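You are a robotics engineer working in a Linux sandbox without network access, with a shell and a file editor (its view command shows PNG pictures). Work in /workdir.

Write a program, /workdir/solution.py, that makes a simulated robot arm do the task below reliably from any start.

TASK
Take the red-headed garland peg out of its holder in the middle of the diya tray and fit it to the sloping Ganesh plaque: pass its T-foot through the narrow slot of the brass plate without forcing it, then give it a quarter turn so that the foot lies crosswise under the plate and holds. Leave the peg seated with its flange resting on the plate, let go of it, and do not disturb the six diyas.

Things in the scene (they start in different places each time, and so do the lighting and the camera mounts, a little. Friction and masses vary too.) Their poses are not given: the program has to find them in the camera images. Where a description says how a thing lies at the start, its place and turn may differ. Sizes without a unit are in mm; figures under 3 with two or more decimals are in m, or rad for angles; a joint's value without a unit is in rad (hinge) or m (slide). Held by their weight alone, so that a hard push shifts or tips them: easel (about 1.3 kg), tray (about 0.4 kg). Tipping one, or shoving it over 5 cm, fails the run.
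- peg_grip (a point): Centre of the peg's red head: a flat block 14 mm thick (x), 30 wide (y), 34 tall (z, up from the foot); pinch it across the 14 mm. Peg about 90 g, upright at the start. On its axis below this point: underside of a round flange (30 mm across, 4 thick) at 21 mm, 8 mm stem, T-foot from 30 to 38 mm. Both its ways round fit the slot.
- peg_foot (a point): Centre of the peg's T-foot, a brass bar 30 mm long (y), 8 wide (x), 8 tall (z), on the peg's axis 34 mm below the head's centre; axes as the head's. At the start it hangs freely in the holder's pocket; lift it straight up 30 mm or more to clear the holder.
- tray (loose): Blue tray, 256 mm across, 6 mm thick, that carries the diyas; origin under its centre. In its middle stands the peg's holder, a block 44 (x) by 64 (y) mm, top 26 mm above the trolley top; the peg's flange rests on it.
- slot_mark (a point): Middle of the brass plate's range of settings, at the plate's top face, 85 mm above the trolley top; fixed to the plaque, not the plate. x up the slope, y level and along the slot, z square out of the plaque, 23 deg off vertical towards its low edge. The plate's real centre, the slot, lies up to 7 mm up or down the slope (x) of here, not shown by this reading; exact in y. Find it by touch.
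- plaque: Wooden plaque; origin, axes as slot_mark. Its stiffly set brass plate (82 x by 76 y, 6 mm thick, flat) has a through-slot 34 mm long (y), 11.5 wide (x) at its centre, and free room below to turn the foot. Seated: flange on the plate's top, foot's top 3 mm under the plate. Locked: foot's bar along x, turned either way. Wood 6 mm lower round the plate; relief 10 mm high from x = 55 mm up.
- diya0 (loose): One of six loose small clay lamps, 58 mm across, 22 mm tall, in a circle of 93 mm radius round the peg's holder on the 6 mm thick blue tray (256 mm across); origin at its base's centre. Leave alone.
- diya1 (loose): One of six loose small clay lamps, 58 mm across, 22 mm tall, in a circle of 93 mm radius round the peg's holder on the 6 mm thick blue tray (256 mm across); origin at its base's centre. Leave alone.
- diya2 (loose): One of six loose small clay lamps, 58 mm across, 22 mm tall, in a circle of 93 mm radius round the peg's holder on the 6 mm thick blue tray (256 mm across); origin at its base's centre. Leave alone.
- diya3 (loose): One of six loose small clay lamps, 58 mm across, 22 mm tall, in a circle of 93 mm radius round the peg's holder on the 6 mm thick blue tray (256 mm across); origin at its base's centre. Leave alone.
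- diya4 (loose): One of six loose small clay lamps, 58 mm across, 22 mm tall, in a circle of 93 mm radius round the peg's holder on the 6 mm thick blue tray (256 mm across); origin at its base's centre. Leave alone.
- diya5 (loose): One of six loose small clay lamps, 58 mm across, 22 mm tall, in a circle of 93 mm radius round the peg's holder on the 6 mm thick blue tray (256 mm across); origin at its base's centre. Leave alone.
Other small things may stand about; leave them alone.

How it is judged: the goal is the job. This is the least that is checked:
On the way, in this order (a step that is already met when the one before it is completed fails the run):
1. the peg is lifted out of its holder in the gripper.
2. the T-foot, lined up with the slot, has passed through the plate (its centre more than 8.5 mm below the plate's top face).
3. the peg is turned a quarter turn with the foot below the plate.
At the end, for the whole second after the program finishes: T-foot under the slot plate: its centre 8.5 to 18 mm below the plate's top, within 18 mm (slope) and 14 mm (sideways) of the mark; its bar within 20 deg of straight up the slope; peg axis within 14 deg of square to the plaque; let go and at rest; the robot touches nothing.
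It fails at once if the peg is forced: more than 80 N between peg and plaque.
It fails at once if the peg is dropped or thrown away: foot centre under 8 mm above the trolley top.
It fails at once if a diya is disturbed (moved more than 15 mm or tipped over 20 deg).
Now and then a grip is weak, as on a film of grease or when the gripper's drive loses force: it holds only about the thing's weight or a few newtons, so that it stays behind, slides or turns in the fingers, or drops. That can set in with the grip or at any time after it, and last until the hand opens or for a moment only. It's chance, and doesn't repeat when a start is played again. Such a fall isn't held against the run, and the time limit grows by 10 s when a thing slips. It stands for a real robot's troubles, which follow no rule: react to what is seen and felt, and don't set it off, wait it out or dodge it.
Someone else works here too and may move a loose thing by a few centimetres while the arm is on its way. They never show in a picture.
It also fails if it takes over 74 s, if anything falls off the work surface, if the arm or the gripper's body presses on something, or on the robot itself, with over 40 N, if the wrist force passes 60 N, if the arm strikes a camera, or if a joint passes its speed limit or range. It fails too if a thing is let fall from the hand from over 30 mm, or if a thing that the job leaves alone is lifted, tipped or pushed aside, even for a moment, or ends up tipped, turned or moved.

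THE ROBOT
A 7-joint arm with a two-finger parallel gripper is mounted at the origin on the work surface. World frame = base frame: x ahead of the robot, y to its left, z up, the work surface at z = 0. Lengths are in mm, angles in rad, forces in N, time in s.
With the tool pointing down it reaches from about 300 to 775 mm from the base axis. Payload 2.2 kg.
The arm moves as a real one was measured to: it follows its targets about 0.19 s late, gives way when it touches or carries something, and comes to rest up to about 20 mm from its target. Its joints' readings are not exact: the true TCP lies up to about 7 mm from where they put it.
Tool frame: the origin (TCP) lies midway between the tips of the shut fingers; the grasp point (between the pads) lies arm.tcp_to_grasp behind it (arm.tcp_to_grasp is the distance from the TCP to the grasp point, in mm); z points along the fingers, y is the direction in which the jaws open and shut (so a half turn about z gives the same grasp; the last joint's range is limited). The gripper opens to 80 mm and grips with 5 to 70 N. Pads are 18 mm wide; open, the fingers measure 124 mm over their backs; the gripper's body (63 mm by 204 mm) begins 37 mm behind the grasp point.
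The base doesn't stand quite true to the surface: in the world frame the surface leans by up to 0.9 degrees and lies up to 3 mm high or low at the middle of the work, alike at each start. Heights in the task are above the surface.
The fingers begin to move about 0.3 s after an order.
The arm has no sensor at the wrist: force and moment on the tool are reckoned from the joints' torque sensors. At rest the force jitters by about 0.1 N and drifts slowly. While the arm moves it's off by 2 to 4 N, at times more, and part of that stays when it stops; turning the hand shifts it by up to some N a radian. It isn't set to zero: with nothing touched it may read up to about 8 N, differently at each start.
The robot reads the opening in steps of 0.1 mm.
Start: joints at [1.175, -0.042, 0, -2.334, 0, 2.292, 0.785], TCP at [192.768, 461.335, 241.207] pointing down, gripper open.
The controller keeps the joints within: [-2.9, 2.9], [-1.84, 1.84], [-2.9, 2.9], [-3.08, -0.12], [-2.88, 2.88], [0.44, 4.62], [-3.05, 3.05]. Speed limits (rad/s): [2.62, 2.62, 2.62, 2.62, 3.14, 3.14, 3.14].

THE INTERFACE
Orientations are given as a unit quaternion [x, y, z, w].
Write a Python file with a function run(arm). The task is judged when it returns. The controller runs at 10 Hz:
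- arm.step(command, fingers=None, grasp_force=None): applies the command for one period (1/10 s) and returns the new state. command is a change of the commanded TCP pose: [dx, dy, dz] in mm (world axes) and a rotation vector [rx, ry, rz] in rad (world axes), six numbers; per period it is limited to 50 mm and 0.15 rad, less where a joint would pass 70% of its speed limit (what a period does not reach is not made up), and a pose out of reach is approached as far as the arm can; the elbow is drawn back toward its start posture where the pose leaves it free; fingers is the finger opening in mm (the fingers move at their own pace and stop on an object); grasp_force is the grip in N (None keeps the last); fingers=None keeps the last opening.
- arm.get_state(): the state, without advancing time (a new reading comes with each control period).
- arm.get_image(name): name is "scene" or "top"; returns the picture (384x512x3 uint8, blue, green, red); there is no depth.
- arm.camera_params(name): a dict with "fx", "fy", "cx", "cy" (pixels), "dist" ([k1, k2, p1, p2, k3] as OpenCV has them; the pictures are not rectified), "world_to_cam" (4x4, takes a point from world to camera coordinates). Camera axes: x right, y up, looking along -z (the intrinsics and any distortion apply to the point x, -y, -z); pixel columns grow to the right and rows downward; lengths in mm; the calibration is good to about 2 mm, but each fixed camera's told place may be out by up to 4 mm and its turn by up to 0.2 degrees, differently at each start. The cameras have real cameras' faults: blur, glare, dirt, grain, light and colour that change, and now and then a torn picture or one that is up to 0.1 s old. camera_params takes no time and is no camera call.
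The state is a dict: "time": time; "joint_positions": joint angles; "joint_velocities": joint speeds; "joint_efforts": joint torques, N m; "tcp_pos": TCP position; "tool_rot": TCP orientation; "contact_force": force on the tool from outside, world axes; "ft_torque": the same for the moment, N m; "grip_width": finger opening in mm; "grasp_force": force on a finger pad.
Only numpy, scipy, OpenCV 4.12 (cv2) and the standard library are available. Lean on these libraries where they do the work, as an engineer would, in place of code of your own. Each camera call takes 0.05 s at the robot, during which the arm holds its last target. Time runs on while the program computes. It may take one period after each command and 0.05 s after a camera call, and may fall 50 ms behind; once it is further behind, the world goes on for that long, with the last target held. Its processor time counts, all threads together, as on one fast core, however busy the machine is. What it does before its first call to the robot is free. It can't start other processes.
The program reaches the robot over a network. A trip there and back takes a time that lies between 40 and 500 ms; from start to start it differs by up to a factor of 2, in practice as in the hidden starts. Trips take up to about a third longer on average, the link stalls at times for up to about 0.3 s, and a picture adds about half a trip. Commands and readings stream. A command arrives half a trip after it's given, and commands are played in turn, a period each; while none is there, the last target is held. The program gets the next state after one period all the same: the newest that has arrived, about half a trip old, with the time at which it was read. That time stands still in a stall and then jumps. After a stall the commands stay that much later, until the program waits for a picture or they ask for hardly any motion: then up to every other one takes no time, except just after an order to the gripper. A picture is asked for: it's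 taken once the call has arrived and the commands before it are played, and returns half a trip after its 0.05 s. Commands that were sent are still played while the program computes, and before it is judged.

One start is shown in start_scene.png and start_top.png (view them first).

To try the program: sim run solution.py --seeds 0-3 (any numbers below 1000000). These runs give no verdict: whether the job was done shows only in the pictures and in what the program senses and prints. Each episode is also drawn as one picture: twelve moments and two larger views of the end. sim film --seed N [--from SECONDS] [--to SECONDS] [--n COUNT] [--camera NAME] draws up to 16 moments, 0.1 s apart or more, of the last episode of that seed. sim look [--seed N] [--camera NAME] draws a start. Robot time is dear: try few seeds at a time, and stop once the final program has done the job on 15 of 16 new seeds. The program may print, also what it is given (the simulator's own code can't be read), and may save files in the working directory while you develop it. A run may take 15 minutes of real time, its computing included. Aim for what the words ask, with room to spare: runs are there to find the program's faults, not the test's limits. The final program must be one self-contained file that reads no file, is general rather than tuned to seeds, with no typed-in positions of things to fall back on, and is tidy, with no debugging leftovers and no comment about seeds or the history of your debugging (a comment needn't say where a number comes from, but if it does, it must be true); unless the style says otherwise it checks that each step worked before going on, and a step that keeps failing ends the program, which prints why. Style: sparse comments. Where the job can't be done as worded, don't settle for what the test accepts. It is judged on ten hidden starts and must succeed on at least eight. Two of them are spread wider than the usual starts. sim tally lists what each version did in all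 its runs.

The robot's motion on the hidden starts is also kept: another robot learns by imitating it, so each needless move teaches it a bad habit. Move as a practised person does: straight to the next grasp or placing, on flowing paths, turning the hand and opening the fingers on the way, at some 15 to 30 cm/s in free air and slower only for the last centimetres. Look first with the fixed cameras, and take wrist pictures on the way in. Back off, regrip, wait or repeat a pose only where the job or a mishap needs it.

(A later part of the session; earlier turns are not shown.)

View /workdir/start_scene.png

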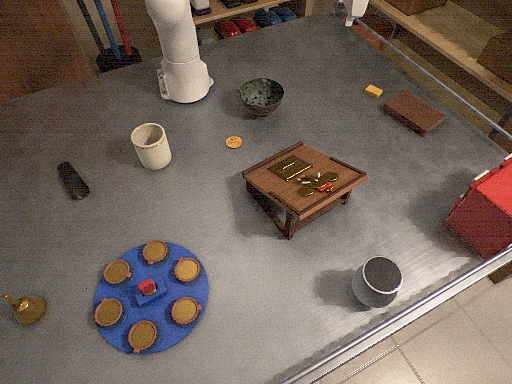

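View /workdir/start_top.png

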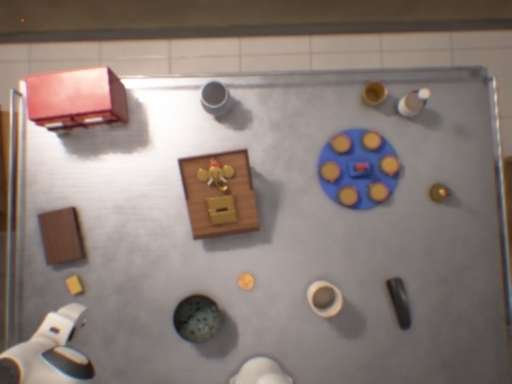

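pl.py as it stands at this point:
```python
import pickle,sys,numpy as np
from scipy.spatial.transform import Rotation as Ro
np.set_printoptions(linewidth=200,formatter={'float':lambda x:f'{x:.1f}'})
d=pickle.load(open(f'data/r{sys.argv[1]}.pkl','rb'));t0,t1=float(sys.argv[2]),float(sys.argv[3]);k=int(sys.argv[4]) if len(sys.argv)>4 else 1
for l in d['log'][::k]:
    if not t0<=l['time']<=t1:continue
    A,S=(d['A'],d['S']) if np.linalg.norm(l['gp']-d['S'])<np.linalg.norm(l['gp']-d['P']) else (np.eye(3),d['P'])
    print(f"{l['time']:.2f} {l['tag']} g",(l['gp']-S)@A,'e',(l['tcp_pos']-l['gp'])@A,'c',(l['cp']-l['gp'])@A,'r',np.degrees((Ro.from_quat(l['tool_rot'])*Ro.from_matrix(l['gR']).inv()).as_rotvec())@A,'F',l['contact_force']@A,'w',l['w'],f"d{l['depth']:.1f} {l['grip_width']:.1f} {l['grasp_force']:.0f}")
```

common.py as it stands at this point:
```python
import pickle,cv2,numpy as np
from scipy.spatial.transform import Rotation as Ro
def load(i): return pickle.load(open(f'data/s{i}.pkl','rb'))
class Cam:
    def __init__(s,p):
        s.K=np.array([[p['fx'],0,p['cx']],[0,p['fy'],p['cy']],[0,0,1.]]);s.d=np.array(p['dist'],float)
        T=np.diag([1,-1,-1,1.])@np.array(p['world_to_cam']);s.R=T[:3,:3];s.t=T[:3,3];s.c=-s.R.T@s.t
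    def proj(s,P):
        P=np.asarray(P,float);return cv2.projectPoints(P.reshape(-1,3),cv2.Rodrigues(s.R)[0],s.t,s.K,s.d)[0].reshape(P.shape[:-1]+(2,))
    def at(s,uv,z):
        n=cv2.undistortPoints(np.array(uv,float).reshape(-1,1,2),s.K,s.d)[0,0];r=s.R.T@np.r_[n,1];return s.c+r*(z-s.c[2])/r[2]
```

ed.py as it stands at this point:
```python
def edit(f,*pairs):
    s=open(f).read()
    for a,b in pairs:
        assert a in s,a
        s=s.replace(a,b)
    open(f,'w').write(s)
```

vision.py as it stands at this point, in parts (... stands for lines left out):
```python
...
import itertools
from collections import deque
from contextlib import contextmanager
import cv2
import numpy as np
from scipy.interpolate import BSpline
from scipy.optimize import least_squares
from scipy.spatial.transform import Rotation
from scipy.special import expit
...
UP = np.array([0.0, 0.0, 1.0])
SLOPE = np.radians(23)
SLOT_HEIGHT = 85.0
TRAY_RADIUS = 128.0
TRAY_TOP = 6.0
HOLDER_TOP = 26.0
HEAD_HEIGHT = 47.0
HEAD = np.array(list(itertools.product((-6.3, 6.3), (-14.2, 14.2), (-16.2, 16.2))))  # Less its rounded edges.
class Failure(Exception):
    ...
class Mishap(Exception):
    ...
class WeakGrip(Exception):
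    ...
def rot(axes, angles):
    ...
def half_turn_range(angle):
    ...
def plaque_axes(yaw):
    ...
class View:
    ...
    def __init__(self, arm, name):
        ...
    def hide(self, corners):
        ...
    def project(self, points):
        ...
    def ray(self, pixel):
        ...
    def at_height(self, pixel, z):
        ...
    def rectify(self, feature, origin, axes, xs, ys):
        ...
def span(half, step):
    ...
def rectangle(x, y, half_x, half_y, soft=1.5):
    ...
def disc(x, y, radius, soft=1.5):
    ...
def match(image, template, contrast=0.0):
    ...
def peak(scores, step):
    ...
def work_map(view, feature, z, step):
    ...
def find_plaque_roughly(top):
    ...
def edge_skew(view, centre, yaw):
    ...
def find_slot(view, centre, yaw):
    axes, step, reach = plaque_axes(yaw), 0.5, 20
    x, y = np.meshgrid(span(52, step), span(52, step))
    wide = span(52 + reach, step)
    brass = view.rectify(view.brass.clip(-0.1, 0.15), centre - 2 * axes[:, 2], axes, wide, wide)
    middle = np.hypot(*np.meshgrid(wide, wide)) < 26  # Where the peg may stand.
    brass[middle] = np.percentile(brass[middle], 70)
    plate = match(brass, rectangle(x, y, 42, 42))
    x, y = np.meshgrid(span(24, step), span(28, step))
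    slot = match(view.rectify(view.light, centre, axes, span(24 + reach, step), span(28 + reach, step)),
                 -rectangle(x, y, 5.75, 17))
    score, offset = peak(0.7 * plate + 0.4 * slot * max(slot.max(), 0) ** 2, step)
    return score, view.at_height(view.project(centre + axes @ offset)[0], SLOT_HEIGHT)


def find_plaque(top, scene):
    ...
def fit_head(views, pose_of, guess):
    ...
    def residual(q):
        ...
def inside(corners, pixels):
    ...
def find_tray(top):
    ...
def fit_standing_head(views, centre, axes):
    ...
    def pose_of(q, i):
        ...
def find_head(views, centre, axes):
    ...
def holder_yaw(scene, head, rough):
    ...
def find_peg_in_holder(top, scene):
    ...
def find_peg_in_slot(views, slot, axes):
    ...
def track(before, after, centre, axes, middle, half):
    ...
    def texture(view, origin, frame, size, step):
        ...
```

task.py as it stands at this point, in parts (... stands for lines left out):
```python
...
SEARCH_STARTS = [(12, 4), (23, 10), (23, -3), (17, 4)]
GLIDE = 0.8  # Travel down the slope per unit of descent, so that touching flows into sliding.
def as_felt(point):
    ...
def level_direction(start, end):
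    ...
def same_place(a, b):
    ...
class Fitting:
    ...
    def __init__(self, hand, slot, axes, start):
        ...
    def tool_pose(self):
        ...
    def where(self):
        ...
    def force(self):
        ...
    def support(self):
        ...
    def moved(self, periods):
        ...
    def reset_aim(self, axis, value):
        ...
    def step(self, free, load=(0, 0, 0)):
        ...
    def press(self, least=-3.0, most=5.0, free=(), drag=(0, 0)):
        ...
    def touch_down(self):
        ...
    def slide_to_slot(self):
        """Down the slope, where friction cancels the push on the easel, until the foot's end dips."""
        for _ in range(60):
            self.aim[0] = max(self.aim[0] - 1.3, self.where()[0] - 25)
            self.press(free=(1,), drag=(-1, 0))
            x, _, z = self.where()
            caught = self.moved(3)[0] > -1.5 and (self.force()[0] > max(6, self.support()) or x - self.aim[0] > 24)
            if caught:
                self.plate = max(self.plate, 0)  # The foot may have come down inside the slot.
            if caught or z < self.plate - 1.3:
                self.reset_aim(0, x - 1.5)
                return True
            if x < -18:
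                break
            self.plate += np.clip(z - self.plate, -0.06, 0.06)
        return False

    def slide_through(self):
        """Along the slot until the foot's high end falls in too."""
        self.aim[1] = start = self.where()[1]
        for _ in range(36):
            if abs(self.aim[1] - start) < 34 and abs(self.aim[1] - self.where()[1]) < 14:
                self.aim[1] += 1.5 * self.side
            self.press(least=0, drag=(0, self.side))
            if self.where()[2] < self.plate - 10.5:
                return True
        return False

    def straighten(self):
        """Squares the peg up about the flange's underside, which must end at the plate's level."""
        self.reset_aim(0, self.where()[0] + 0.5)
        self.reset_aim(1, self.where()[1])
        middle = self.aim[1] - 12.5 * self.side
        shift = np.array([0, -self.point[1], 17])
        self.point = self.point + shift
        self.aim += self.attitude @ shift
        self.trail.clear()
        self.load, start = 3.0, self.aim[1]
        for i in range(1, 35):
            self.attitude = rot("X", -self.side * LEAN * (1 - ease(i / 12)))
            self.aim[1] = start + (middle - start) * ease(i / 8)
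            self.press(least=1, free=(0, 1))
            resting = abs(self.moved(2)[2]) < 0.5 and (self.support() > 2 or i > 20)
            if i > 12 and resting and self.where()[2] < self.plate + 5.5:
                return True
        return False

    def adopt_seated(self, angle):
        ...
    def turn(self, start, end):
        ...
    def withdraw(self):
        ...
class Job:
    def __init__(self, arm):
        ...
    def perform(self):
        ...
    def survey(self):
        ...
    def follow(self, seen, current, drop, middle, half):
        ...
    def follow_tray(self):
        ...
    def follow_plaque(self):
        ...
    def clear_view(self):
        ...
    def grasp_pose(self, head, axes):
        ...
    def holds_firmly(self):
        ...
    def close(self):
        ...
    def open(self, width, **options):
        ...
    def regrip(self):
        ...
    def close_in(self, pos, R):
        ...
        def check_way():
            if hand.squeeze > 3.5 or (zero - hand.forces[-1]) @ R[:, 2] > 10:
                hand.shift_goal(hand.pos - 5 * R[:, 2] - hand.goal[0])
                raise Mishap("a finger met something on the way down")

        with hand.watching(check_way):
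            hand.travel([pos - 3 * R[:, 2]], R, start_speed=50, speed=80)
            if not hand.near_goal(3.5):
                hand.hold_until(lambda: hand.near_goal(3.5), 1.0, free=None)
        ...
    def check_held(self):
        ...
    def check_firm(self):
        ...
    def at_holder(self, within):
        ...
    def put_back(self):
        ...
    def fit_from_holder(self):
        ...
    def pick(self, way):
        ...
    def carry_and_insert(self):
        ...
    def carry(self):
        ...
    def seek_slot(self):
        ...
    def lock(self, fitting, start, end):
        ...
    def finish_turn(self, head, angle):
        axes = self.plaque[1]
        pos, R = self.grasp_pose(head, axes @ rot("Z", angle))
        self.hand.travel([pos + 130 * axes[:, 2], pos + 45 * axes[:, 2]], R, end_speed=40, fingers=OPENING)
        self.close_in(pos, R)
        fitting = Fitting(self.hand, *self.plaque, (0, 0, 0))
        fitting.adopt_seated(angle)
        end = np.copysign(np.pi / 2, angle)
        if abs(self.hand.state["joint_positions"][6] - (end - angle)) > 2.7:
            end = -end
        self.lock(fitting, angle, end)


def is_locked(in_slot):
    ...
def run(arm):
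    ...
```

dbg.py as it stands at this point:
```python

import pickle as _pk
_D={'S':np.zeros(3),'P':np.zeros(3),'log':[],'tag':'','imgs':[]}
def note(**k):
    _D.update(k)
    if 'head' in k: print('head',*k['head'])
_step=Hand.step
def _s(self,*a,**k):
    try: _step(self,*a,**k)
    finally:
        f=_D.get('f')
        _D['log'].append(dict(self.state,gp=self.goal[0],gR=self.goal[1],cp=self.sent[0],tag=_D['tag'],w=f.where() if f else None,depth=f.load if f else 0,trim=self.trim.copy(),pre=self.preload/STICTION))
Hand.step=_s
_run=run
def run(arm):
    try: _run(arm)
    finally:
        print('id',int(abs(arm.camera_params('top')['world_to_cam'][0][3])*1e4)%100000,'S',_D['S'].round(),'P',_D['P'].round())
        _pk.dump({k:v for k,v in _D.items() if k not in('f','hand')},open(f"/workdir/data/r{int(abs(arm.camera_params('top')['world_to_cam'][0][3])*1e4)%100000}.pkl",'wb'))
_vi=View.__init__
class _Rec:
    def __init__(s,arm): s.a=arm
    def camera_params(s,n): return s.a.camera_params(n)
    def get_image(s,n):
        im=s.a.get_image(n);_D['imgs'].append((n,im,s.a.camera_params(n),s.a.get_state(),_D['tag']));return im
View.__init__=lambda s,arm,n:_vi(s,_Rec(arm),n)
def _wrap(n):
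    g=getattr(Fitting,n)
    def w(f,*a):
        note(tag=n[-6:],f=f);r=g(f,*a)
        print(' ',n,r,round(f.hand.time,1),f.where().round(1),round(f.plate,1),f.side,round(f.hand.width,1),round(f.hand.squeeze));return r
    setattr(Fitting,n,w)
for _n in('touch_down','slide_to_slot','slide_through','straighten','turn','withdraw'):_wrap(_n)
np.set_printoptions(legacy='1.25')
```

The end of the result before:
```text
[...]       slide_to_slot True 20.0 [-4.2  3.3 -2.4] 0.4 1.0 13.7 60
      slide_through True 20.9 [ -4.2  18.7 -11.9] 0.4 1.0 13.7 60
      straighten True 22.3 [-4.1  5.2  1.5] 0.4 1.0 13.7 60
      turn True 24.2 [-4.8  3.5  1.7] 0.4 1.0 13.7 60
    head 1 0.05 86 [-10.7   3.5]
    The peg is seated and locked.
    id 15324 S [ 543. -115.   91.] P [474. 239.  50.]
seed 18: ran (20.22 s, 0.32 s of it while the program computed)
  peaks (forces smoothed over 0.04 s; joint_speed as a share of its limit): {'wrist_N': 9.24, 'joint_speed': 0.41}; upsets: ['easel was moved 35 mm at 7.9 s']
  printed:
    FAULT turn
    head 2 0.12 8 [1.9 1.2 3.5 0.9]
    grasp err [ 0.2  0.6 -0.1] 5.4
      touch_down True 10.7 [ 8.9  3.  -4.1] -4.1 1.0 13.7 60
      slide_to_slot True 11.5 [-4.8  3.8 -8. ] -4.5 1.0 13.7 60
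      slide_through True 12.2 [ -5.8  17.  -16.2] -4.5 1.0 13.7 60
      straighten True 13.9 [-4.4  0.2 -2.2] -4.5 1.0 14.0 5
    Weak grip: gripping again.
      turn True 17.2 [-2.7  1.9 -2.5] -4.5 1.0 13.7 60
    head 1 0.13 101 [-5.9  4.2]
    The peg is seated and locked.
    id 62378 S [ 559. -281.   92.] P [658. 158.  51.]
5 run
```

```bash
cd /workdir; python3 pl.py 32742 3.8 8 ; python3 pl.py 26132 5 6.6; python3 pl.py 50772 10.3 15.5 3; python3 pl.py 50772 21.5 26 3; python3 - <<'E'
import pickle,cv2,numpy as np
I=pickle.load(open('data/r50772.pkl','rb'))['imgs'];print([(i[0],round(i[3]['time'],1),i[4]) for i in I])
T=[i[1] for i in I if i[0]=='top'];S=[i[1] for i in I if i[0]=='scene']
cv2.imwrite('z0.png',np.vstack([np.hstack(T),np.hstack([S[-4],S[-2],S[-1]])]))
E
```

View /workdir/z0.png

```text
3.83 app g [-1.3 2.0 75.8] e [-23.7 26.3 66.2] c [6.1 -1.5 0.5] r [-0.7 -0.3 -0.8] F [-3.5 1.1 -0.1] w None d0.0 56.1 0
3.93 app g [-0.4 0.6 60.3] e [-16.4 14.9 58.6] c [5.9 -1.5 0.2] r [-0.7 0.1 -0.7] F [-4.6 1.8 -0.6] w None d0.0 56.1 0
4.03 app g [-0.1 0.1 49.2] e [-11.4 7.3 44.1] c [5.8 -1.5 -0.1] r [-0.7 0.5 -0.6] F [-3.2 1.3 -1.5] w None d0.0 56.1 0
4.13 app g [0.0 0.0 41.2] e [-8.3 3.7 28.6] c [5.3 -2.0 -0.4] r [-0.7 0.8 -0.6] F [-2.4 -0.0 -2.0] w None d0.0 56.1 0
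4.42 down g [0.0 0.0 34.3] e [-3.9 3.1 1.7] c [5.0 -2.3 -0.6] r [-0.2 0.7 -0.5] F [-4.4 1.2 -3.4] w None d0.0 56.1 0
4.51 down g [0.0 0.0 26.6] e [-3.0 2.8 8.8] c [5.1 -2.2 -0.5] r [-0.2 0.7 -0.5] F [-3.9 0.5 -1.7] w None d0.0 56.1 0
4.62 down g [0.0 0.0 19.0] e [-1.9 3.2 16.4] c [5.4 -1.9 -0.6] r [-0.0 0.4 -0.5] F [-5.0 0.8 -1.4] w None d0.0 56.1 0
4.71 down g [0.0 0.0 11.5] e [-1.4 3.7 21.1] c [5.3 -2.2 -0.8] r [0.2 0.3 -0.4] F [-3.6 1.1 0.1] w None d0.0 56.1 0
4.82 down g [0.0 0.0 5.6] e [-1.5 4.0 19.9] c [5.1 -2.7 -1.2] r [0.3 0.2 -0.3] F [-3.2 0.7 -1.1] w None d0.0 56.1 0
4.92 down g [0.0 0.0 1.3] e [-2.3 3.6 15.7] c [5.1 -2.8 -1.8] r [0.3 0.2 -0.1] F [-2.6 1.4 -1.3] w None d0.0 56.1 0
5.02 down g [0.0 0.0 -1.9] e [-3.1 3.0 10.3] c [5.3 -3.0 -2.4] r [0.3 0.3 0.1] F [-3.8 1.3 -1.9] w None d0.0 56.1 0
5.12 down g [0.0 0.0 -4.1] e [-3.4 2.6 5.6] c [5.5 -3.2 -3.0] r [0.3 0.3 0.3] F [-3.8 0.6 -1.3] w None d0.0 56.1 0
5.21 down g [0.0 0.0 -5.8] e [-3.4 2.3 2.5] c [5.8 -3.4 -3.3] r [0.3 0.3 0.5] F [-4.6 0.2 -0.4] w None d0.0 56.1 0
5.32 down g [0.0 0.0 -5.8] e [-3.1 1.8 -1.2] c [6.1 -3.7 -3.3] r [0.3 0.3 0.6] F [-2.9 1.1 -2.1] w None d0.0 56.1 0
5.41 down g [0.0 0.0 -5.8] e [-2.7 1.4 -3.1] c [6.6 -3.9 -3.0] r [0.3 0.2 0.6] F [-3.4 1.3 -1.0] w None d0.0 56.1 0
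5.51 down g [0.0 0.0 -5.8] e [-2.2 1.1 -4.2] c [7.3 -4.1 -1.5] r [0.3 0.2 0.6] F [-3.5 0.8 -1.7] w None d0.0 56.1 0
5.61 down g [0.0 0.0 -5.8] e [-1.7 0.7 -4.4] c [8.3 -4.4 0.6] r [0.2 0.2 0.5] F [-4.1 1.2 -1.6] w None d0.0 56.1 0
5.71 down g [0.0 0.0 -5.8] e [-0.7 0.4 -3.8] c [9.2 -4.7 3.0] r [0.2 0.1 0.5] F [-3.6 0.4 -2.7] w None d0.0 56.1 0
5.82 down g [0.0 0.0 -5.8] e [0.6 -0.1 -2.7] c [9.8 -4.9 5.1] r [0.1 -0.1 0.4] F [-4.5 1.8 -3.3] w None d0.0 56.1 0
5.92 grip g [0.0 0.0 -5.8] e [2.0 -0.7 -1.5] c [10.0 -5.0 5.8] r [0.0 -0.2 0.3] F [-3.8 0.5 -3.5] w None d0.0 56.1 0
6.01 grip g [0.0 0.0 -5.8] e [3.3 -1.2 -0.4] c [10.1 -5.0 6.5] r [-0.1 -0.4 0.2] F [-3.9 1.8 -4.0] w None d0.0 56.1 0
6.11 grip g [0.0 0.0 -5.8] e [4.3 -1.6 0.5] c [10.3 -5.1 7.1] r [-0.1 -0.5 0.2] F [-4.3 2.4 -4.7] w None d0.0 56.1 0
6.21 grip g [0.0 0.0 -5.8] e [4.9 -1.8 0.8] c [10.4 -5.1 7.7] r [-0.1 -0.6 0.2] F [-3.7 1.8 -4.5] w None d0.0 55.9 0
6.32 grip g [0.0 0.0 -5.8] e [5.3 -2.1 1.1] c [10.5 -5.2 8.2] r [-0.2 -0.6 0.2] F [-3.9 2.2 -4.5] w None d0.0 48.3 0
6.42 grip g [0.0 0.0 -5.8] e [5.6 -2.3 1.1] c [10.6 -5.2 8.6] r [-0.2 -0.6 0.2] F [-3.8 1.9 -4.3] w None d0.0 38.7 0
6.51 grip g [0.0 0.0 -5.8] e [5.9 -2.4 1.3] c [10.7 -5.3 9.1] r [-0.2 -0.7 0.2] F [-4.0 2.0 -4.0] w None d0.0 29.5 0
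6.61 grip g [0.0 0.0 -5.8] e [6.2 -2.6 1.4] c [10.8 -5.3 9.5] r [-0.2 -0.7 0.2] F [-4.1 1.9 -4.0] w None d0.0 19.6 0
6.72 grip g [0.0 0.0 -5.8] e [6.0 -3.5 1.5] c [10.9 -5.4 9.8] r [-0.3 -0.7 0.1] F [-3.7 2.9 -4.9] w None d0.0 13.7 60
6.81 lift g [0.0 -0.0 -1.6] e [6.1 -3.5 -2.8] c [4.8 -3.1 5.6] r [-0.2 -0.7 0.1] F [-4.3 2.9 -4.2] w None d0.0 13.7 60
6.91 lift g [-0.0 0.0 6.2] e [6.2 -3.3 -10.7] c [-3.7 0.1 -0.8] r [-0.2 -0.7 0.1] F [-4.3 3.0 -3.4] w None d0.0 13.7 60
7.01 lift g [-0.0 0.0 17.4] e [6.3 -3.2 -21.8] c [-4.5 0.5 -0.8] r [-0.2 -0.7 0.1] F [-4.2 2.7 -3.4] w None d0.0 13.7 60
7.12 lift g [-0.0 0.0 32.2] e [5.5 -2.8 -36.5] c [-4.6 0.6 -0.6] r [-0.1 -0.5 0.0] F [-3.7 3.0 -4.4] w None d0.0 13.7 60
7.21 lift g [0.0 0.0 50.4] e [3.9 -2.2 -52.9] c [-4.7 0.8 -0.5] r [0.1 -0.1 0.0] F [-2.7 2.4 -6.2] w None d0.0 13.7 60
7.32 lift g [-0.0 0.0 72.2] e [3.5 -2.0 -66.2] c [-4.8 0.7 -0.4] r [0.2 0.2 0.1] F [-3.1 -0.1 -6.8] w None d0.0 13.7 60
7.42 lift g [-0.2 1.1 97.3] e [4.5 -3.2 -76.2] c [-4.5 1.7 -0.3] r [0.1 0.4 0.3] F [-3.8 -0.1 -6.7] w None d0.0 13.7 60
7.52 lift g [-3.3 17.7 118.7] e [8.5 -19.8 -77.0] c [-2.3 7.6 -0.4] r [-0.2 0.9 1.1] F [-2.4 1.6 -5.8] w None d0.0 13.7 60
7.61 lift g [-7.9 42.2 131.2] e [13.9 -43.5 -67.0] c [3.1 6.0 1.9] r [-0.7 1.6 2.4] F [-3.7 0.2 -5.6] w None d0.0 14.0 5
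7.72 lift g [-12.8 68.5 139.3] e [20.6 -61.7 -47.5] c [3.0 6.1 1.8] r [-1.1 2.1 3.7] F [-2.9 -1.0 -5.6] w None d0.0 14.0 5
7.82 lift g [-17.8 95.4 144.9] e [27.2 -72.0 -31.3] c [2.8 6.2 1.8] r [-1.7 2.3 4.9] F [-2.4 -3.7 -3.4] w None d0.0 14.0 5
7.91 lift g [-22.9 122.6 148.9] e [30.3 -77.0 -21.0] c [2.6 6.3 1.8] r [-2.4 3.3 6.3] F [-1.3 -0.9 -3.9] w None d0.0 14.0 5
5.08 grip g [2.0 -1.4 -5.8] e [-0.1 0.1 -3.0] c [7.0 1.0 -1.7] r [0.2 -0.0 0.2] F [-0.6 -1.2 -0.3] w None d0.0 17.8 0
5.18 grip g [2.0 -1.4 -5.8] e [0.4 -0.1 -2.7] c [7.1 1.0 -1.6] r [0.2 -0.1 0.3] F [-0.5 -0.8 -0.4] w None d0.0 13.7 60
5.29 lift g [2.0 -1.4 -1.7] e [0.4 -0.1 -6.9] c [6.9 1.2 5.6] r [0.2 -0.1 0.3] F [-0.4 -0.5 0.8] w None d0.0 13.7 60
5.38 lift g [2.0 -1.4 5.6] e [0.5 -0.1 -14.1] c [1.3 -0.6 3.2] r [0.3 -0.1 0.4] F [-0.3 -0.4 -0.4] w None d0.0 13.7 60
5.49 lift g [2.0 -1.4 16.2] e [1.7 0.5 -23.4] c [-3.6 -2.4 -1.2] r [0.3 -0.3 0.5] F [-0.4 -1.1 -1.4] w None d0.0 13.7 60
5.58 lift g [2.0 -1.4 30.0] e [2.4 0.7 -35.4] c [-3.7 -2.5 -0.9] r [0.4 -0.4 0.5] F [-0.3 -1.5 -1.5] w None d0.0 14.5 60
5.68 lift g [2.0 -1.4 47.1] e [2.0 0.5 -48.2] c [-3.8 -2.6 -0.7] r [0.3 -0.1 0.6] F [0.1 -0.6 -2.4] w None d0.0 20.4 60
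5.79 lift g [2.0 -1.4 67.5] e [2.4 0.3 -58.4] c [-3.9 -2.6 -0.5] r [0.3 0.1 0.5] F [0.8 -1.7 -2.8] w None d0.0 21.9 60
5.88 lift g [2.0 -1.5 91.2] e [3.3 0.6 -68.3] c [-4.1 -2.0 -0.3] r [0.5 0.7 0.1] F [0.1 -0.2 -3.4] w None d0.0 22.0 60
5.98 lift g [-0.0 -10.6 115.6] e [6.5 10.0 -73.1] c [-4.3 -2.0 -0.3] r [1.1 1.7 -0.8] F [-1.3 -1.9 -3.3] w None d0.0 21.3 60
6.09 lift g [-4.5 -31.0 132.4] e [12.9 30.5 -64.4] c [3.3 -7.4 2.0] r [1.8 2.8 -1.7] F [1.1 -0.1 -3.3] w None d0.0 12.7 60
6.18 lift g [-9.9 -55.3 142.8] e [20.3 52.3 -51.4] c [3.2 -7.4 2.0] r [2.6 3.8 -2.8] F [0.6 0.3 -3.0] w None d0.0 3.9 60
6.28 clear g [-9.9 -55.3 142.8] e [21.7 40.5 -27.5] c [1.0 -1.0 1.7] r [1.8 2.2 -2.5] F [-0.5 2.6 -2.3] w None d0.0 0.4 0
6.38 clear g [-10.5 -55.0 148.8] e [21.5 18.6 -15.3] c [0.8 -1.0 1.7] r [0.8 0.7 -1.9] F [0.9 -0.9 1.1] w None d0.0 0.4 0
6.49 clear g [-11.6 -54.4 160.6] e [17.1 1.5 -17.3] c [-2.9 -2.1 0.1] r [0.7 0.2 -1.7] F [3.2 -2.4 -0.6] w None d0.0 0.4 0
6.58 clear g [-13.2 -53.5 178.3] e [13.7 -3.4 -31.6] c [-5.9 -0.5 -0.9] r [0.6 0.3 -1.4] F [2.4 0.0 -1.3] w None d0.0 1.2 0
10.32 h_down g [6.0 7.7 29.6] e [5.4 2.7 5.9] c [-5.8 -0.0 -7.1] r [0.0 0.3 0.1] F [0.2 -1.3 0.2] w [14.2 -1.2 2.1] d1.0 13.7 40
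10.62 o_slot g [2.2 7.8 34.5] e [7.6 3.0 -0.1] c [-11.4 -0.9 -9.0] r [0.1 -0.1 0.2] F [1.3 -1.9 8.4] w [12.8 -0.9 1.0] d0.5 13.7 60
10.91 o_slot g [-1.7 7.9 34.3] e [7.4 3.9 0.1] c [-5.4 0.9 -1.8] r [0.2 -0.4 0.5] F [2.5 -2.5 8.1] w [8.8 0.1 1.0] d-1.7 13.7 60
11.22 o_slot g [-5.6 7.9 34.3] e [6.3 5.4 0.1] c [-0.3 1.2 4.4] r [0.3 -0.5 0.9] F [1.8 -1.6 4.6] w [3.9 1.6 1.0] d-3.0 13.7 60
11.52 o_slot g [-9.5 8.0 34.3] e [7.4 5.1 -0.3] c [1.0 -0.6 6.1] r [0.4 -0.6 1.1] F [0.7 -0.8 -2.8] w [1.2 1.4 0.6] d-3.0 13.7 60
11.82 hrough g [-6.2 8.6 32.1] e [0.6 0.4 -0.2] c [-2.2 -10.8 -5.0] r [0.2 -0.6 1.1] F [2.7 0.8 -1.7] w [-2.3 -2.8 -1.5] d1.5 13.7 60
12.11 hrough g [-6.3 4.0 30.6] e [0.8 -1.4 -2.0] c [-12.3 -15.8 -13.7] r [-0.1 -0.3 0.4] F [0.3 3.3 -1.6] w [-2.3 -9.3 -4.9] d5.0 13.7 60
12.41 ighten g [-8.2 -2.6 23.4] e [-2.8 -4.0 -3.8] c [-7.6 -9.7 -11.8] r [-0.4 0.5 0.4] F [0.8 1.6 12.0] w [-8.0 -8.9 6.5] d4.3 13.7 60
12.72 ighten g [-8.1 -0.6 19.7] e [-2.7 -6.6 -0.1] c [3.8 -4.6 -0.9] r [3.6 0.4 0.4] F [0.2 0.9 5.9] w [-7.8 -9.5 6.6] d3.0 13.7 60
13.02 ighten g [-8.1 1.9 19.5] e [-1.5 -8.0 -0.7] c [7.0 -0.5 1.8] r [6.8 -0.1 0.2] F [-3.3 -1.5 5.0] w [-6.5 -8.9 5.6] d1.5 13.7 60
13.32 ighten g [-8.1 3.0 18.8] e [-1.0 -5.0 0.8] c [3.3 0.8 -2.4] r [6.2 0.1 0.3] F [-1.3 -1.5 -2.7] w [-6.1 -5.9 6.2] d2.3 13.7 60
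13.61 ighten g [-8.1 3.3 18.8] e [-1.9 -0.5 -0.6] c [-3.2 -2.5 -10.2] r [2.7 0.4 0.3] F [0.2 -2.0 1.7] w [-7.0 -2.2 4.8] d5.0 13.7 60
13.92 turn g [-8.1 3.3 18.1] e [-2.0 -0.2 -0.1] c [-0.0 -0.1 -7.6] r [0.9 0.5 1.2] F [1.3 -1.0 3.2] w [-7.2 -2.2 4.7] d2.5 13.7 60
14.21 turn g [-8.1 3.9 18.1] e [-1.8 -0.5 0.1] c [0.4 0.3 -7.5] r [0.9 0.5 10.3] F [0.0 -0.9 1.9] w [-6.9 -1.9 4.8] d2.5 13.7 60
14.52 turn g [-8.1 4.5 18.1] e [-1.0 -0.7 0.2] c [1.1 1.1 -7.1] r [0.5 0.2 12.1] F [-0.7 -1.4 2.1] w [-6.2 -1.5 4.9] d2.5 13.7 60
14.82 turn g [-8.1 4.6 18.1] e [-0.2 -0.2 0.2] c [1.4 2.1 -6.7] r [0.4 0.1 3.4] F [-2.3 -3.4 2.1] w [-5.3 -1.0 4.9] d2.5 13.7 60
15.11 open g [-8.1 4.6 18.1] e [0.1 0.0 0.3] c [3.2 3.2 -4.4] r [0.4 0.0 1.2] F [-3.0 -2.3 1.8] w [-5.0 -0.8 4.9] d2.5 13.7 60
15.41 open g [-8.1 4.6 18.1] e [-0.6 -0.2 -1.0] c [3.5 3.4 -4.0] r [0.3 0.1 0.6] F [-0.4 -0.4 -0.5] w [-5.8 -1.1 3.6] d2.5 24.5 0
21.67 down g [-16.1 2.2 27.4] e [-1.5 -1.6 19.5] c [5.1 4.1 -1.7] r [0.3 0.2 0.6] F [-0.4 -0.8 0.8] w [-14.6 -5.1 33.5] d2.5 56.1 0
21.97 down g [-16.1 2.2 16.9] e [-2.0 -1.5 8.1] c [5.4 4.1 -3.3] r [0.2 0.1 0.8] F [-0.5 -2.1 -0.3] w [-15.1 -4.9 11.5] d2.5 56.1 0
22.26 grip g [-16.1 2.2 15.2] e [-0.9 -0.7 -1.2] c [5.3 4.2 -4.3] r [0.1 0.1 0.1] F [-0.9 -0.5 0.1] w [-14.0 -4.0 0.5] d2.5 56.1 0
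22.56 grip g [-16.1 2.2 15.2] e [-0.7 0.7 -2.9] c [4.6 3.9 -4.6] r [0.0 0.0 -0.1] F [-1.3 -2.9 -0.8] w [-13.8 -2.6 -1.2] d2.5 53.9 0
22.86 grip g [-16.1 2.2 15.2] e [-0.7 1.1 -3.0] c [3.9 3.6 -4.9] r [-0.0 -0.0 -0.5] F [2.2 -3.9 0.5] w [-13.8 -2.2 -1.2] d2.5 25.4 3
23.16 turn g [-12.2 1.7 12.8] e [-0.0 0.4 0.1] c [2.1 -1.7 -9.2] r [0.0 -0.4 0.1] F [0.0 -2.1 0.4] w [-12.2 2.1 0.7] d2.5 13.7 58
23.47 turn g [-12.2 1.5 12.7] e [0.6 0.3 -0.1] c [-3.7 -1.4 -10.7] r [0.2 -0.1 9.2] F [-3.8 -3.4 6.9] w [-11.6 1.9 0.4] d2.5 13.7 58
23.76 turn g [-12.2 1.2 12.6] e [0.2 -0.2 -0.0] c [-10.4 -5.1 -13.7] r [0.2 0.3 16.0] F [-1.4 -1.9 8.2] w [-12.1 1.1 0.3] d2.5 13.7 58
24.06 turn g [-12.2 0.9 12.5] e [0.5 -0.9 0.1] c [-9.8 -5.3 -13.4] r [0.1 0.5 16.1] F [1.3 -1.3 8.7] w [-11.9 -0.0 0.4] d2.5 13.7 58
24.37 turn g [-12.2 0.7 12.5] e [0.7 -1.5 0.2] c [-9.3 -5.2 -13.2] r [-0.0 0.5 9.6] F [0.4 -1.9 7.4] w [-11.6 -0.8 0.5] d2.5 13.7 58
24.67 open g [-12.2 0.7 12.5] e [0.9 -1.5 0.3] c [-7.7 -4.3 -12.1] r [-0.2 0.4 1.9] F [0.6 -2.7 7.3] w [-11.4 -0.8 0.6] d2.5 13.7 58
24.97 open g [-12.2 0.7 12.5] e [0.5 -1.7 -0.2] c [-7.5 -3.3 -11.1] r [-0.2 0.4 0.7] F [-0.4 -1.8 0.2] w [-11.8 -1.1 0.2] d2.5 15.5 0
25.27 open g [-12.2 0.7 27.0] e [-1.5 -3.4 -17.5] c [-2.0 -0.4 -1.2] r [-0.4 0.5 0.2] F [-2.0 -2.7 7.1] w [-13.9 -2.8 -2.7] d2.5 42.0 5
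25.56 open g [-12.2 0.7 74.3] e [-0.2 -0.2 -61.3] c [-3.5 -1.6 -0.8] r [-0.3 0.1 0.2] F [-2.3 -2.3 -2.7] w [-12.4 0.5 0.7] d2.5 43.9 0
25.87 open g [-12.2 0.7 98.3] e [5.1 4.8 -45.9] c [-4.0 -2.3 0.1] r [-0.4 -0.6 0.5] F [-1.8 -1.4 -2.7] w [-7.0 5.4 40.2] d2.5 43.9 0
[('top', 0.1, ''), ('scene', 0.2, ''), ('scene', 4.1, 'app'), ('scene', 8.6, 'lift'), ('scene', 8.7, 'lift'), ('scene', 16.5, 'open'), ('top', 19.2, 'clear'), ('scene', 19.3, 'clear'), ('scene', 26.2, 'open')]
Traceback (most recent call last):
  File "<stdin>", line 4, in <module>
ValueError: all the input array dimensions except for the concatenation axis must match exactly, but along dimension 1, the array at index 0 has size 1024 and the array at index 1 has size 1536
```

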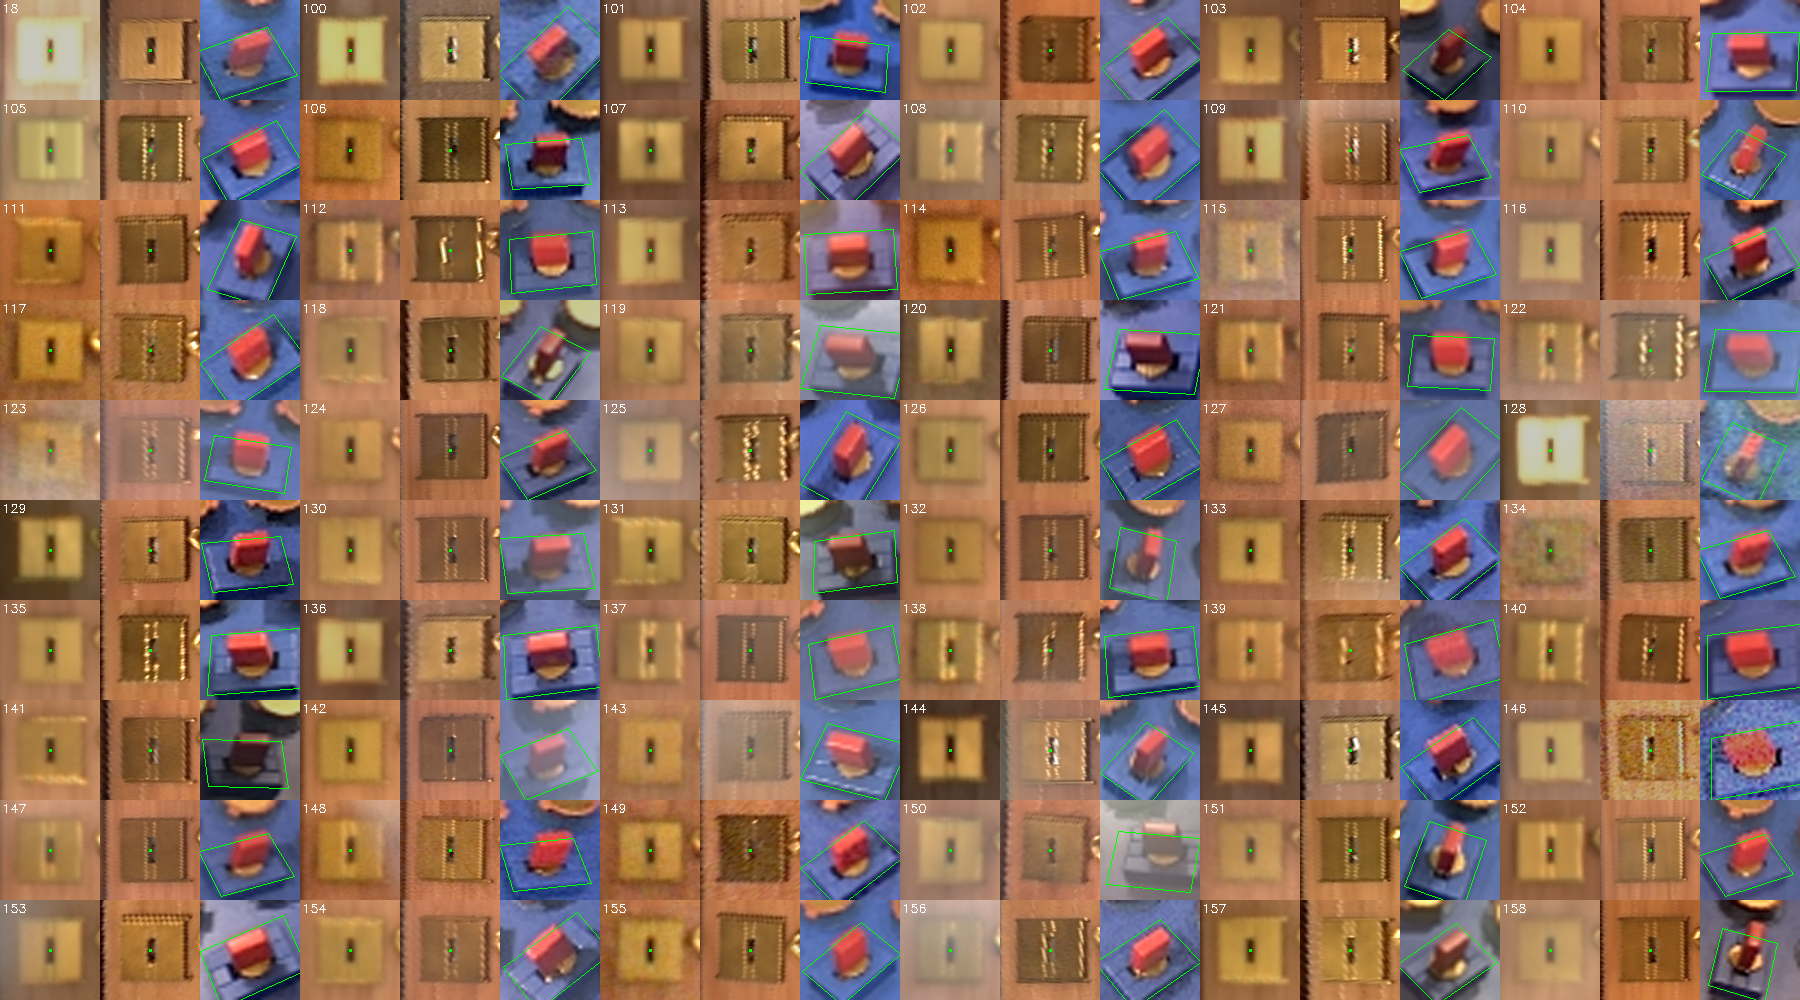

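```bash
cd /workdir; python3 - <<'E'
from common import *
d=pickle.load(open('data/r50772.pkl','rb'));I=d['imgs']
T=[cv2.resize(cv2.getRectSubPix(I[k][1],(71,71),tuple(Cam(I[k][2]).proj(d['S']).round())),(355,355),interpolation=cv2.INTER_CUBIC) for k in(4,5,6,7,8)]
cv2.imwrite('z1.png',np.hstack(T))
E
```

View /workdir/z1.png

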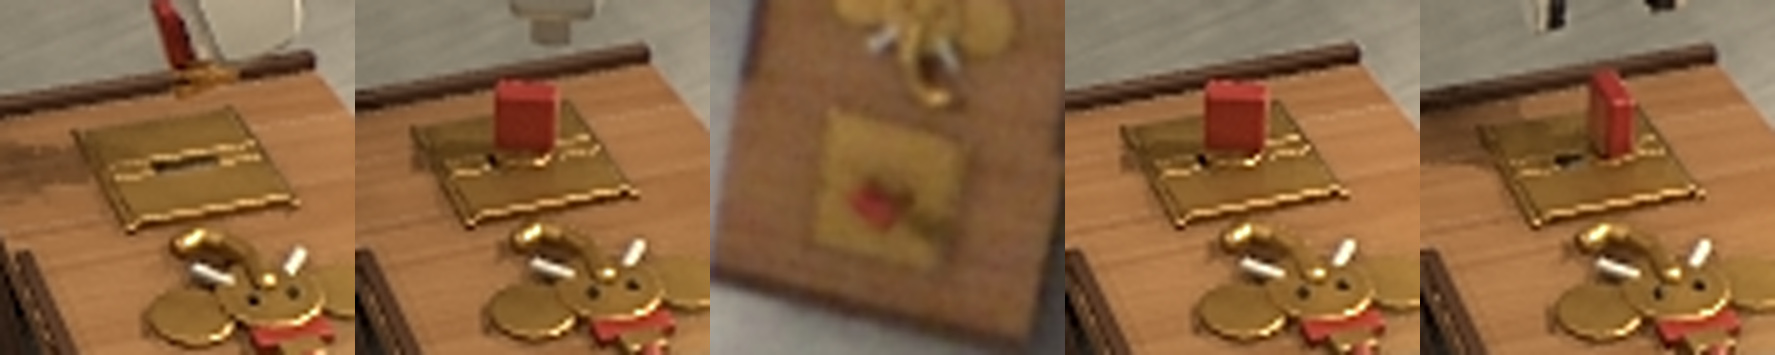

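```bash
cd /workdir; python3 - <<'E'
from ed import edit
edit('vision.py',("    brass[middle] = np.percentile","    red = view.rectify(view.red, centre - 2 * axes[:, 2], axes, wide, wide)\n    brass[middle | (red > 0.07) & (radius < 45)] = np.percentile"),
("    middle = np.hypot(*np.meshgrid(wide, wide)) < 26  # Where the peg may stand.","    radius = np.hypot(*np.meshgrid(wide, wide))\n    middle = radius < 26"),
("    brass[middle |","    # Paints over the slot, and over the peg if it stands there.\n    brass[middle |"))
edit('task.py',
("            if not hand.near_goal(3.5):\n                hand.hold_until(lambda: hand.near_goal(3.5), 1.0, free=None)","            if not hand.near_goal(6):\n                hand.hold_until(lambda: hand.near_goal(6), 1.0, free=R[:, :2])"),
("self.press(least=0, drag=(0, self.side))","self.press(least=0, most=4, drag=(0.25 * self.load, 0.7 * self.side))"),
("self.reset_aim(0, x - 1.5)","self.reset_aim(0, x - 0.5)"),
("self.press(least=1, free","self.press(least=1, most=3.5 if i < 14 else 5, free"),
("self.grasp_pose(head, axes @","self.grasp_pose(head + 3 * axes[:, 2], axes @"))
edit('dbg.py',("    try: _run(arm)\n","    try:\n        _run(arm)\n        j=_J[0];v=j.hand.look('scene');print('END',(j.plaque[0]-j.plaque_seen[0]).round(1));track(j.reference,v,j.plaque_seen[0]-3*UP,j.plaque_seen[1],44,152)\n        if j.peg: track(j.reference,v,j.peg_seen[0]-25*UP,j.peg_seen[1],0,132)\n"),
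("_run=run","_J=[];_ji=Job.__init__\nJob.__init__=lambda s,a:(_J.append(s),_ji(s,a))[1]\n_run=run"))
E
python3 tl.py > tl2.out; diff <(cut -d' ' -f1,6-9 tl.out) <(cut -d' ' -f1,6-9 tl2.out) | head -20; grep -c plaque tl2.out
cat vision.py motion.py task.py dbg.py > dev.py; sim run dev.py --seeds 20-23,128,150 | grep -v "drawn"
```

```text
48c48
< 146 [-0. 11.] yaw -4
---
> 146 [-0. 10.] yaw -4
61
seed 20: ran (18.84 s, 0.42 s of it while the program computed)
  peaks (forces smoothed over 0.04 s; joint_speed as a share of its limit): {'wrist_N': 11.12, 'joint_speed': 0.36}; upsets: ['easel was moved 26 mm at 7.4 s']
  printed:
    head 2 0.06 22 [ 2.8 -1.1  3.9 -2.7]
    track 0.81 [-0. -0.  0.] 0.0
    grasp err [0.6 0.3 0. ] 5.1
    track 0.87 [-20.9  16.2   0. ] 0.0
    track 0.84 [-20.9  16.2   0. ] 0.0
      touch_down True 10.5 [11.7  3.8 -1.8] -1.8 1.0 13.7 60
      slide_to_slot True 11.0 [ 0.9  0.2 -3.7] -2.1 1.0 13.7 60
      slide_through True 12.1 [ -3.2  16.5 -13.7] -2.1 1.0 13.7 60
      straighten True 13.5 [-4.   2.6 -1.9] -2.1 1.0 13.7 60
      turn True 15.5 [-0.9  2.1 -2.7] -2.1 1.0 13.7 60
    head 1 0.17 -83 [-4.2  0.3]
    The peg is seated and locked.
    END [-20.9  16.2   0. ]
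    track 0.83 [-20.1  16.6   0. ] 0.0
    track 0.93 [-0.4 -0.1  0. ] 0.0
    id 61957 S [ 523. -323.   92.] P [618. 219.  50.]
seed 21: ran (17.75 s, 0.42 s of it while the program computed)
  peaks (forces smoothed over 0.04 s; joint_speed as a share of its limit): {'wrist_N': 11.88, 'joint_speed': 0.34}
  printed:
    head 2 0.1 -7 [-0.3  0.9 -6.5 -2.6]
    track 0.79 [ 0.4 -0.4  0. ] 0.0
    grasp err [ 0.1  2.7 -0.6] 5.3
    track 0.82 [ 0.3 -0.   0. ] 0.0
      touch_down True 9.1 [15.2 -4.1  3. ] 3.0 -1.0 13.7 60
      slide_to_slot True 10.8 [-3.5 -2.9 -0.5] 2.7 -1.0 13.7 60
      slide_through True 11.3 [ -6.  -18.3 -10.9] 2.7 -1.0 13.7 60
      straighten True 12.8 [-6.5 -8.4  3.7] 2.7 -1.0 13.7 60
      turn True 14.7 [-1.9 -0.5  4.1] 2.7 -1.0 13.7 60
    head 1 0.05 85 [-13.4   2.8]
    The peg is seated and locked.
    END [0. 0. 0.]
    track 0.82 [-3.7 -3.   0. ] 1.0
    track 0.93 [-0.  -0.4 -0. ] 0.0
    id 10213 S [701. 133.  89.] P [ 496. -116.   53.]
seed 22: ran (18.15 s, 0.42 s of it while the program computed)
  peaks (forces smoothed over 0.04 s; joint_speed as a share of its limit): {'wrist_N': 11.64, 'joint_speed': 0.39}
  printed:
    head 2 0.09 26 [-2.2  1.8 -4.7  4.3]
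    track 0.77 [0. 0. 0.] 0.0
    grasp err [ 0.3  1.7 -0.1] 5.1
    track 0.8 [0.3 0.  0. ] 0.0
      touch_down True 9.3 [11.5  3.6 -2.1] -2.1 1.0 13.7 60
      slide_to_slot True 10.7 [-1.   0.2 -4.6] -2.5 1.0 13.7 60
      slide_through True 11.5 [ -2.7  19.4 -15.2] -2.5 1.0 13.7 60
      straighten True 13.1 [-3.1  7.3 -1.2] -2.5 1.0 13.7 60
      turn True 15.0 [ 2.1  3.2 -0.7] -2.5 1.0 13.7 60
    head 1 0.03 88 [-8.5  6.9]
    The peg is seated and locked.
    END [0. 0. 0.]
    track 0.79 [-1.6  1.   0. ] 0.0
    track 0.94 [ 0.5 -0.2 -0. ] 0.0
    id 1757 S [ 661. -202.   91.] P [544.  48.  51.]
seed 23: ran (19.72 s, 0.46 s of it while the program computed)
  peaks (forces smoothed over 0.04 s; joint_speed as a share of its limit): {'wrist_N': 9.95, 'joint_speed': 0.35}; upsets: ['easel was moved 27 mm at 2.0 s']
  printed:
    head 2 0.24 0 [-0.  -1.2 -4.7  3.6]
    track 0.72 [-0.  -0.4  0. ] 0.0
    grasp err [ 0.1  0.8 -0.6] 5.8
    track 0.83 [21.1 15.6 -0. ] 0.0
    track 0.83 [20.8 15.5  0. ] 0.0
      touch_down True 10.6 [16.  -2.4  1.6] 1.6 -1.0 13.7 60
      slide_to_slot True 12.0 [-2.3  1.   0.1] 1.5 -1.0 13.7 60
      slide_through True 12.7 [ -6.2 -12.7 -12. ] 1.5 -1.0 13.7 60
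      straighten True 14.1 [-5.7 -3.1  2.6] 1.5 -1.0 13.7 60
      turn True 16.2 [-6.7  2.8  2.1] 1.5 -1.0 13.7 60
    head 1 0.09 83 [-11.2   0.6]
    The peg is seated and locked.
    END [20.8 15.5  0. ]
    track 0.73 [17.6  9.2  0. ] 1.0
    track 0.96 [ 0.4 -0.   0. ] 0.0
    id 1565 S [590. 271.  88.] P [ 693. -110.   52.]
seed 128: ran (18.51 s, 0.38 s of it while the program computed)
  peaks (forces smoothed over 0.04 s; joint_speed as a share of its limit): {'wrist_N': 8.95, 'joint_speed': 0.42}
  printed:
    head 2 0.24 34 [ 4.2  4.1 -2.  10. ]
    track 0.66 [-0. -0.  0.] 0.0
    grasp err [ 0.8 -0.3 -0.5] 4.8
    track 0.51 [-0.3 -1.2  0. ] 1.0
      touch_down True 9.3 [10.4  3.6 -5.3] -5.3 1.0 13.6 60
      slide_to_slot True 10.0 [-0.   1.6 -7.9] -5.6 1.0 13.6 60
      slide_through True 11.5 [ -2.   24.4 -17. ] -5.6 1.0 13.6 60
      straighten True 13.2 [ 0.6  6.5 -3.6] -5.6 1.0 13.6 60
      turn True 15.2 [ 6.3  4.5 -1.8] -5.6 1.0 13.6 60
    head 1 0.45 93 [-9.3  8.2]
    The peg is seated and locked.
    END [0. 0. 0.]
    track 0.51 [-0.6 -0.4  0. ] 0.0
    track 0.69 [-0.6  0.1  0. ] 0.0
    id 31312 S [ 614. -154.   91.] P [656. 240.  50.]
seed 150: ran (18.06 s, 0.42 s of it while the program computed)
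  peaks (forces smoothed over 0.04 s; joint_speed as a share of its limit): {'wrist_N': 10.3, 'joint_speed': 0.32}
  printed:
    head 2 0.74 109 [-0.2 -2.3 -0.2 -0.3]
    head 1 0.09 143 [ 0.  -2.1]
    track 0.81 [ 0.4 -0.2  0. ] 0.0
    grasp err [0.6 2.6 0. ] 5.8
    track 0.79 [-0.3 -0.5  0. ] 0.0
      touch_down True 10.1 [14.5 -4.5  1.6] 1.6 -1.0 13.7 60
      slide_to_slot True 11.0 [-1.8 -0.6 -2.6] 1.1 -1.0 13.7 60
      slide_through True 11.7 [ -2.9 -11.5 -10.9] 1.1 -1.0 13.7 60
      straighten True 13.0 [-4.1  1.6  3.4] 1.1 -1.0 13.7 60
      turn True 14.9 [-4.8  2.2  3.8] 1.1 -1.0 13.7 60
    head 1 0.06 92 [-1.7 -3. ]
    The peg is seated and locked.
    END [0. 0. 0.]
    track 0.74 [-2.6 -1.4  0. ] 0.0
    track 0.94 [0. 0. 0.] 0.0
    id 78987 S [582. 291.  88.] P [ 535. -181.   53.]
6 run
```

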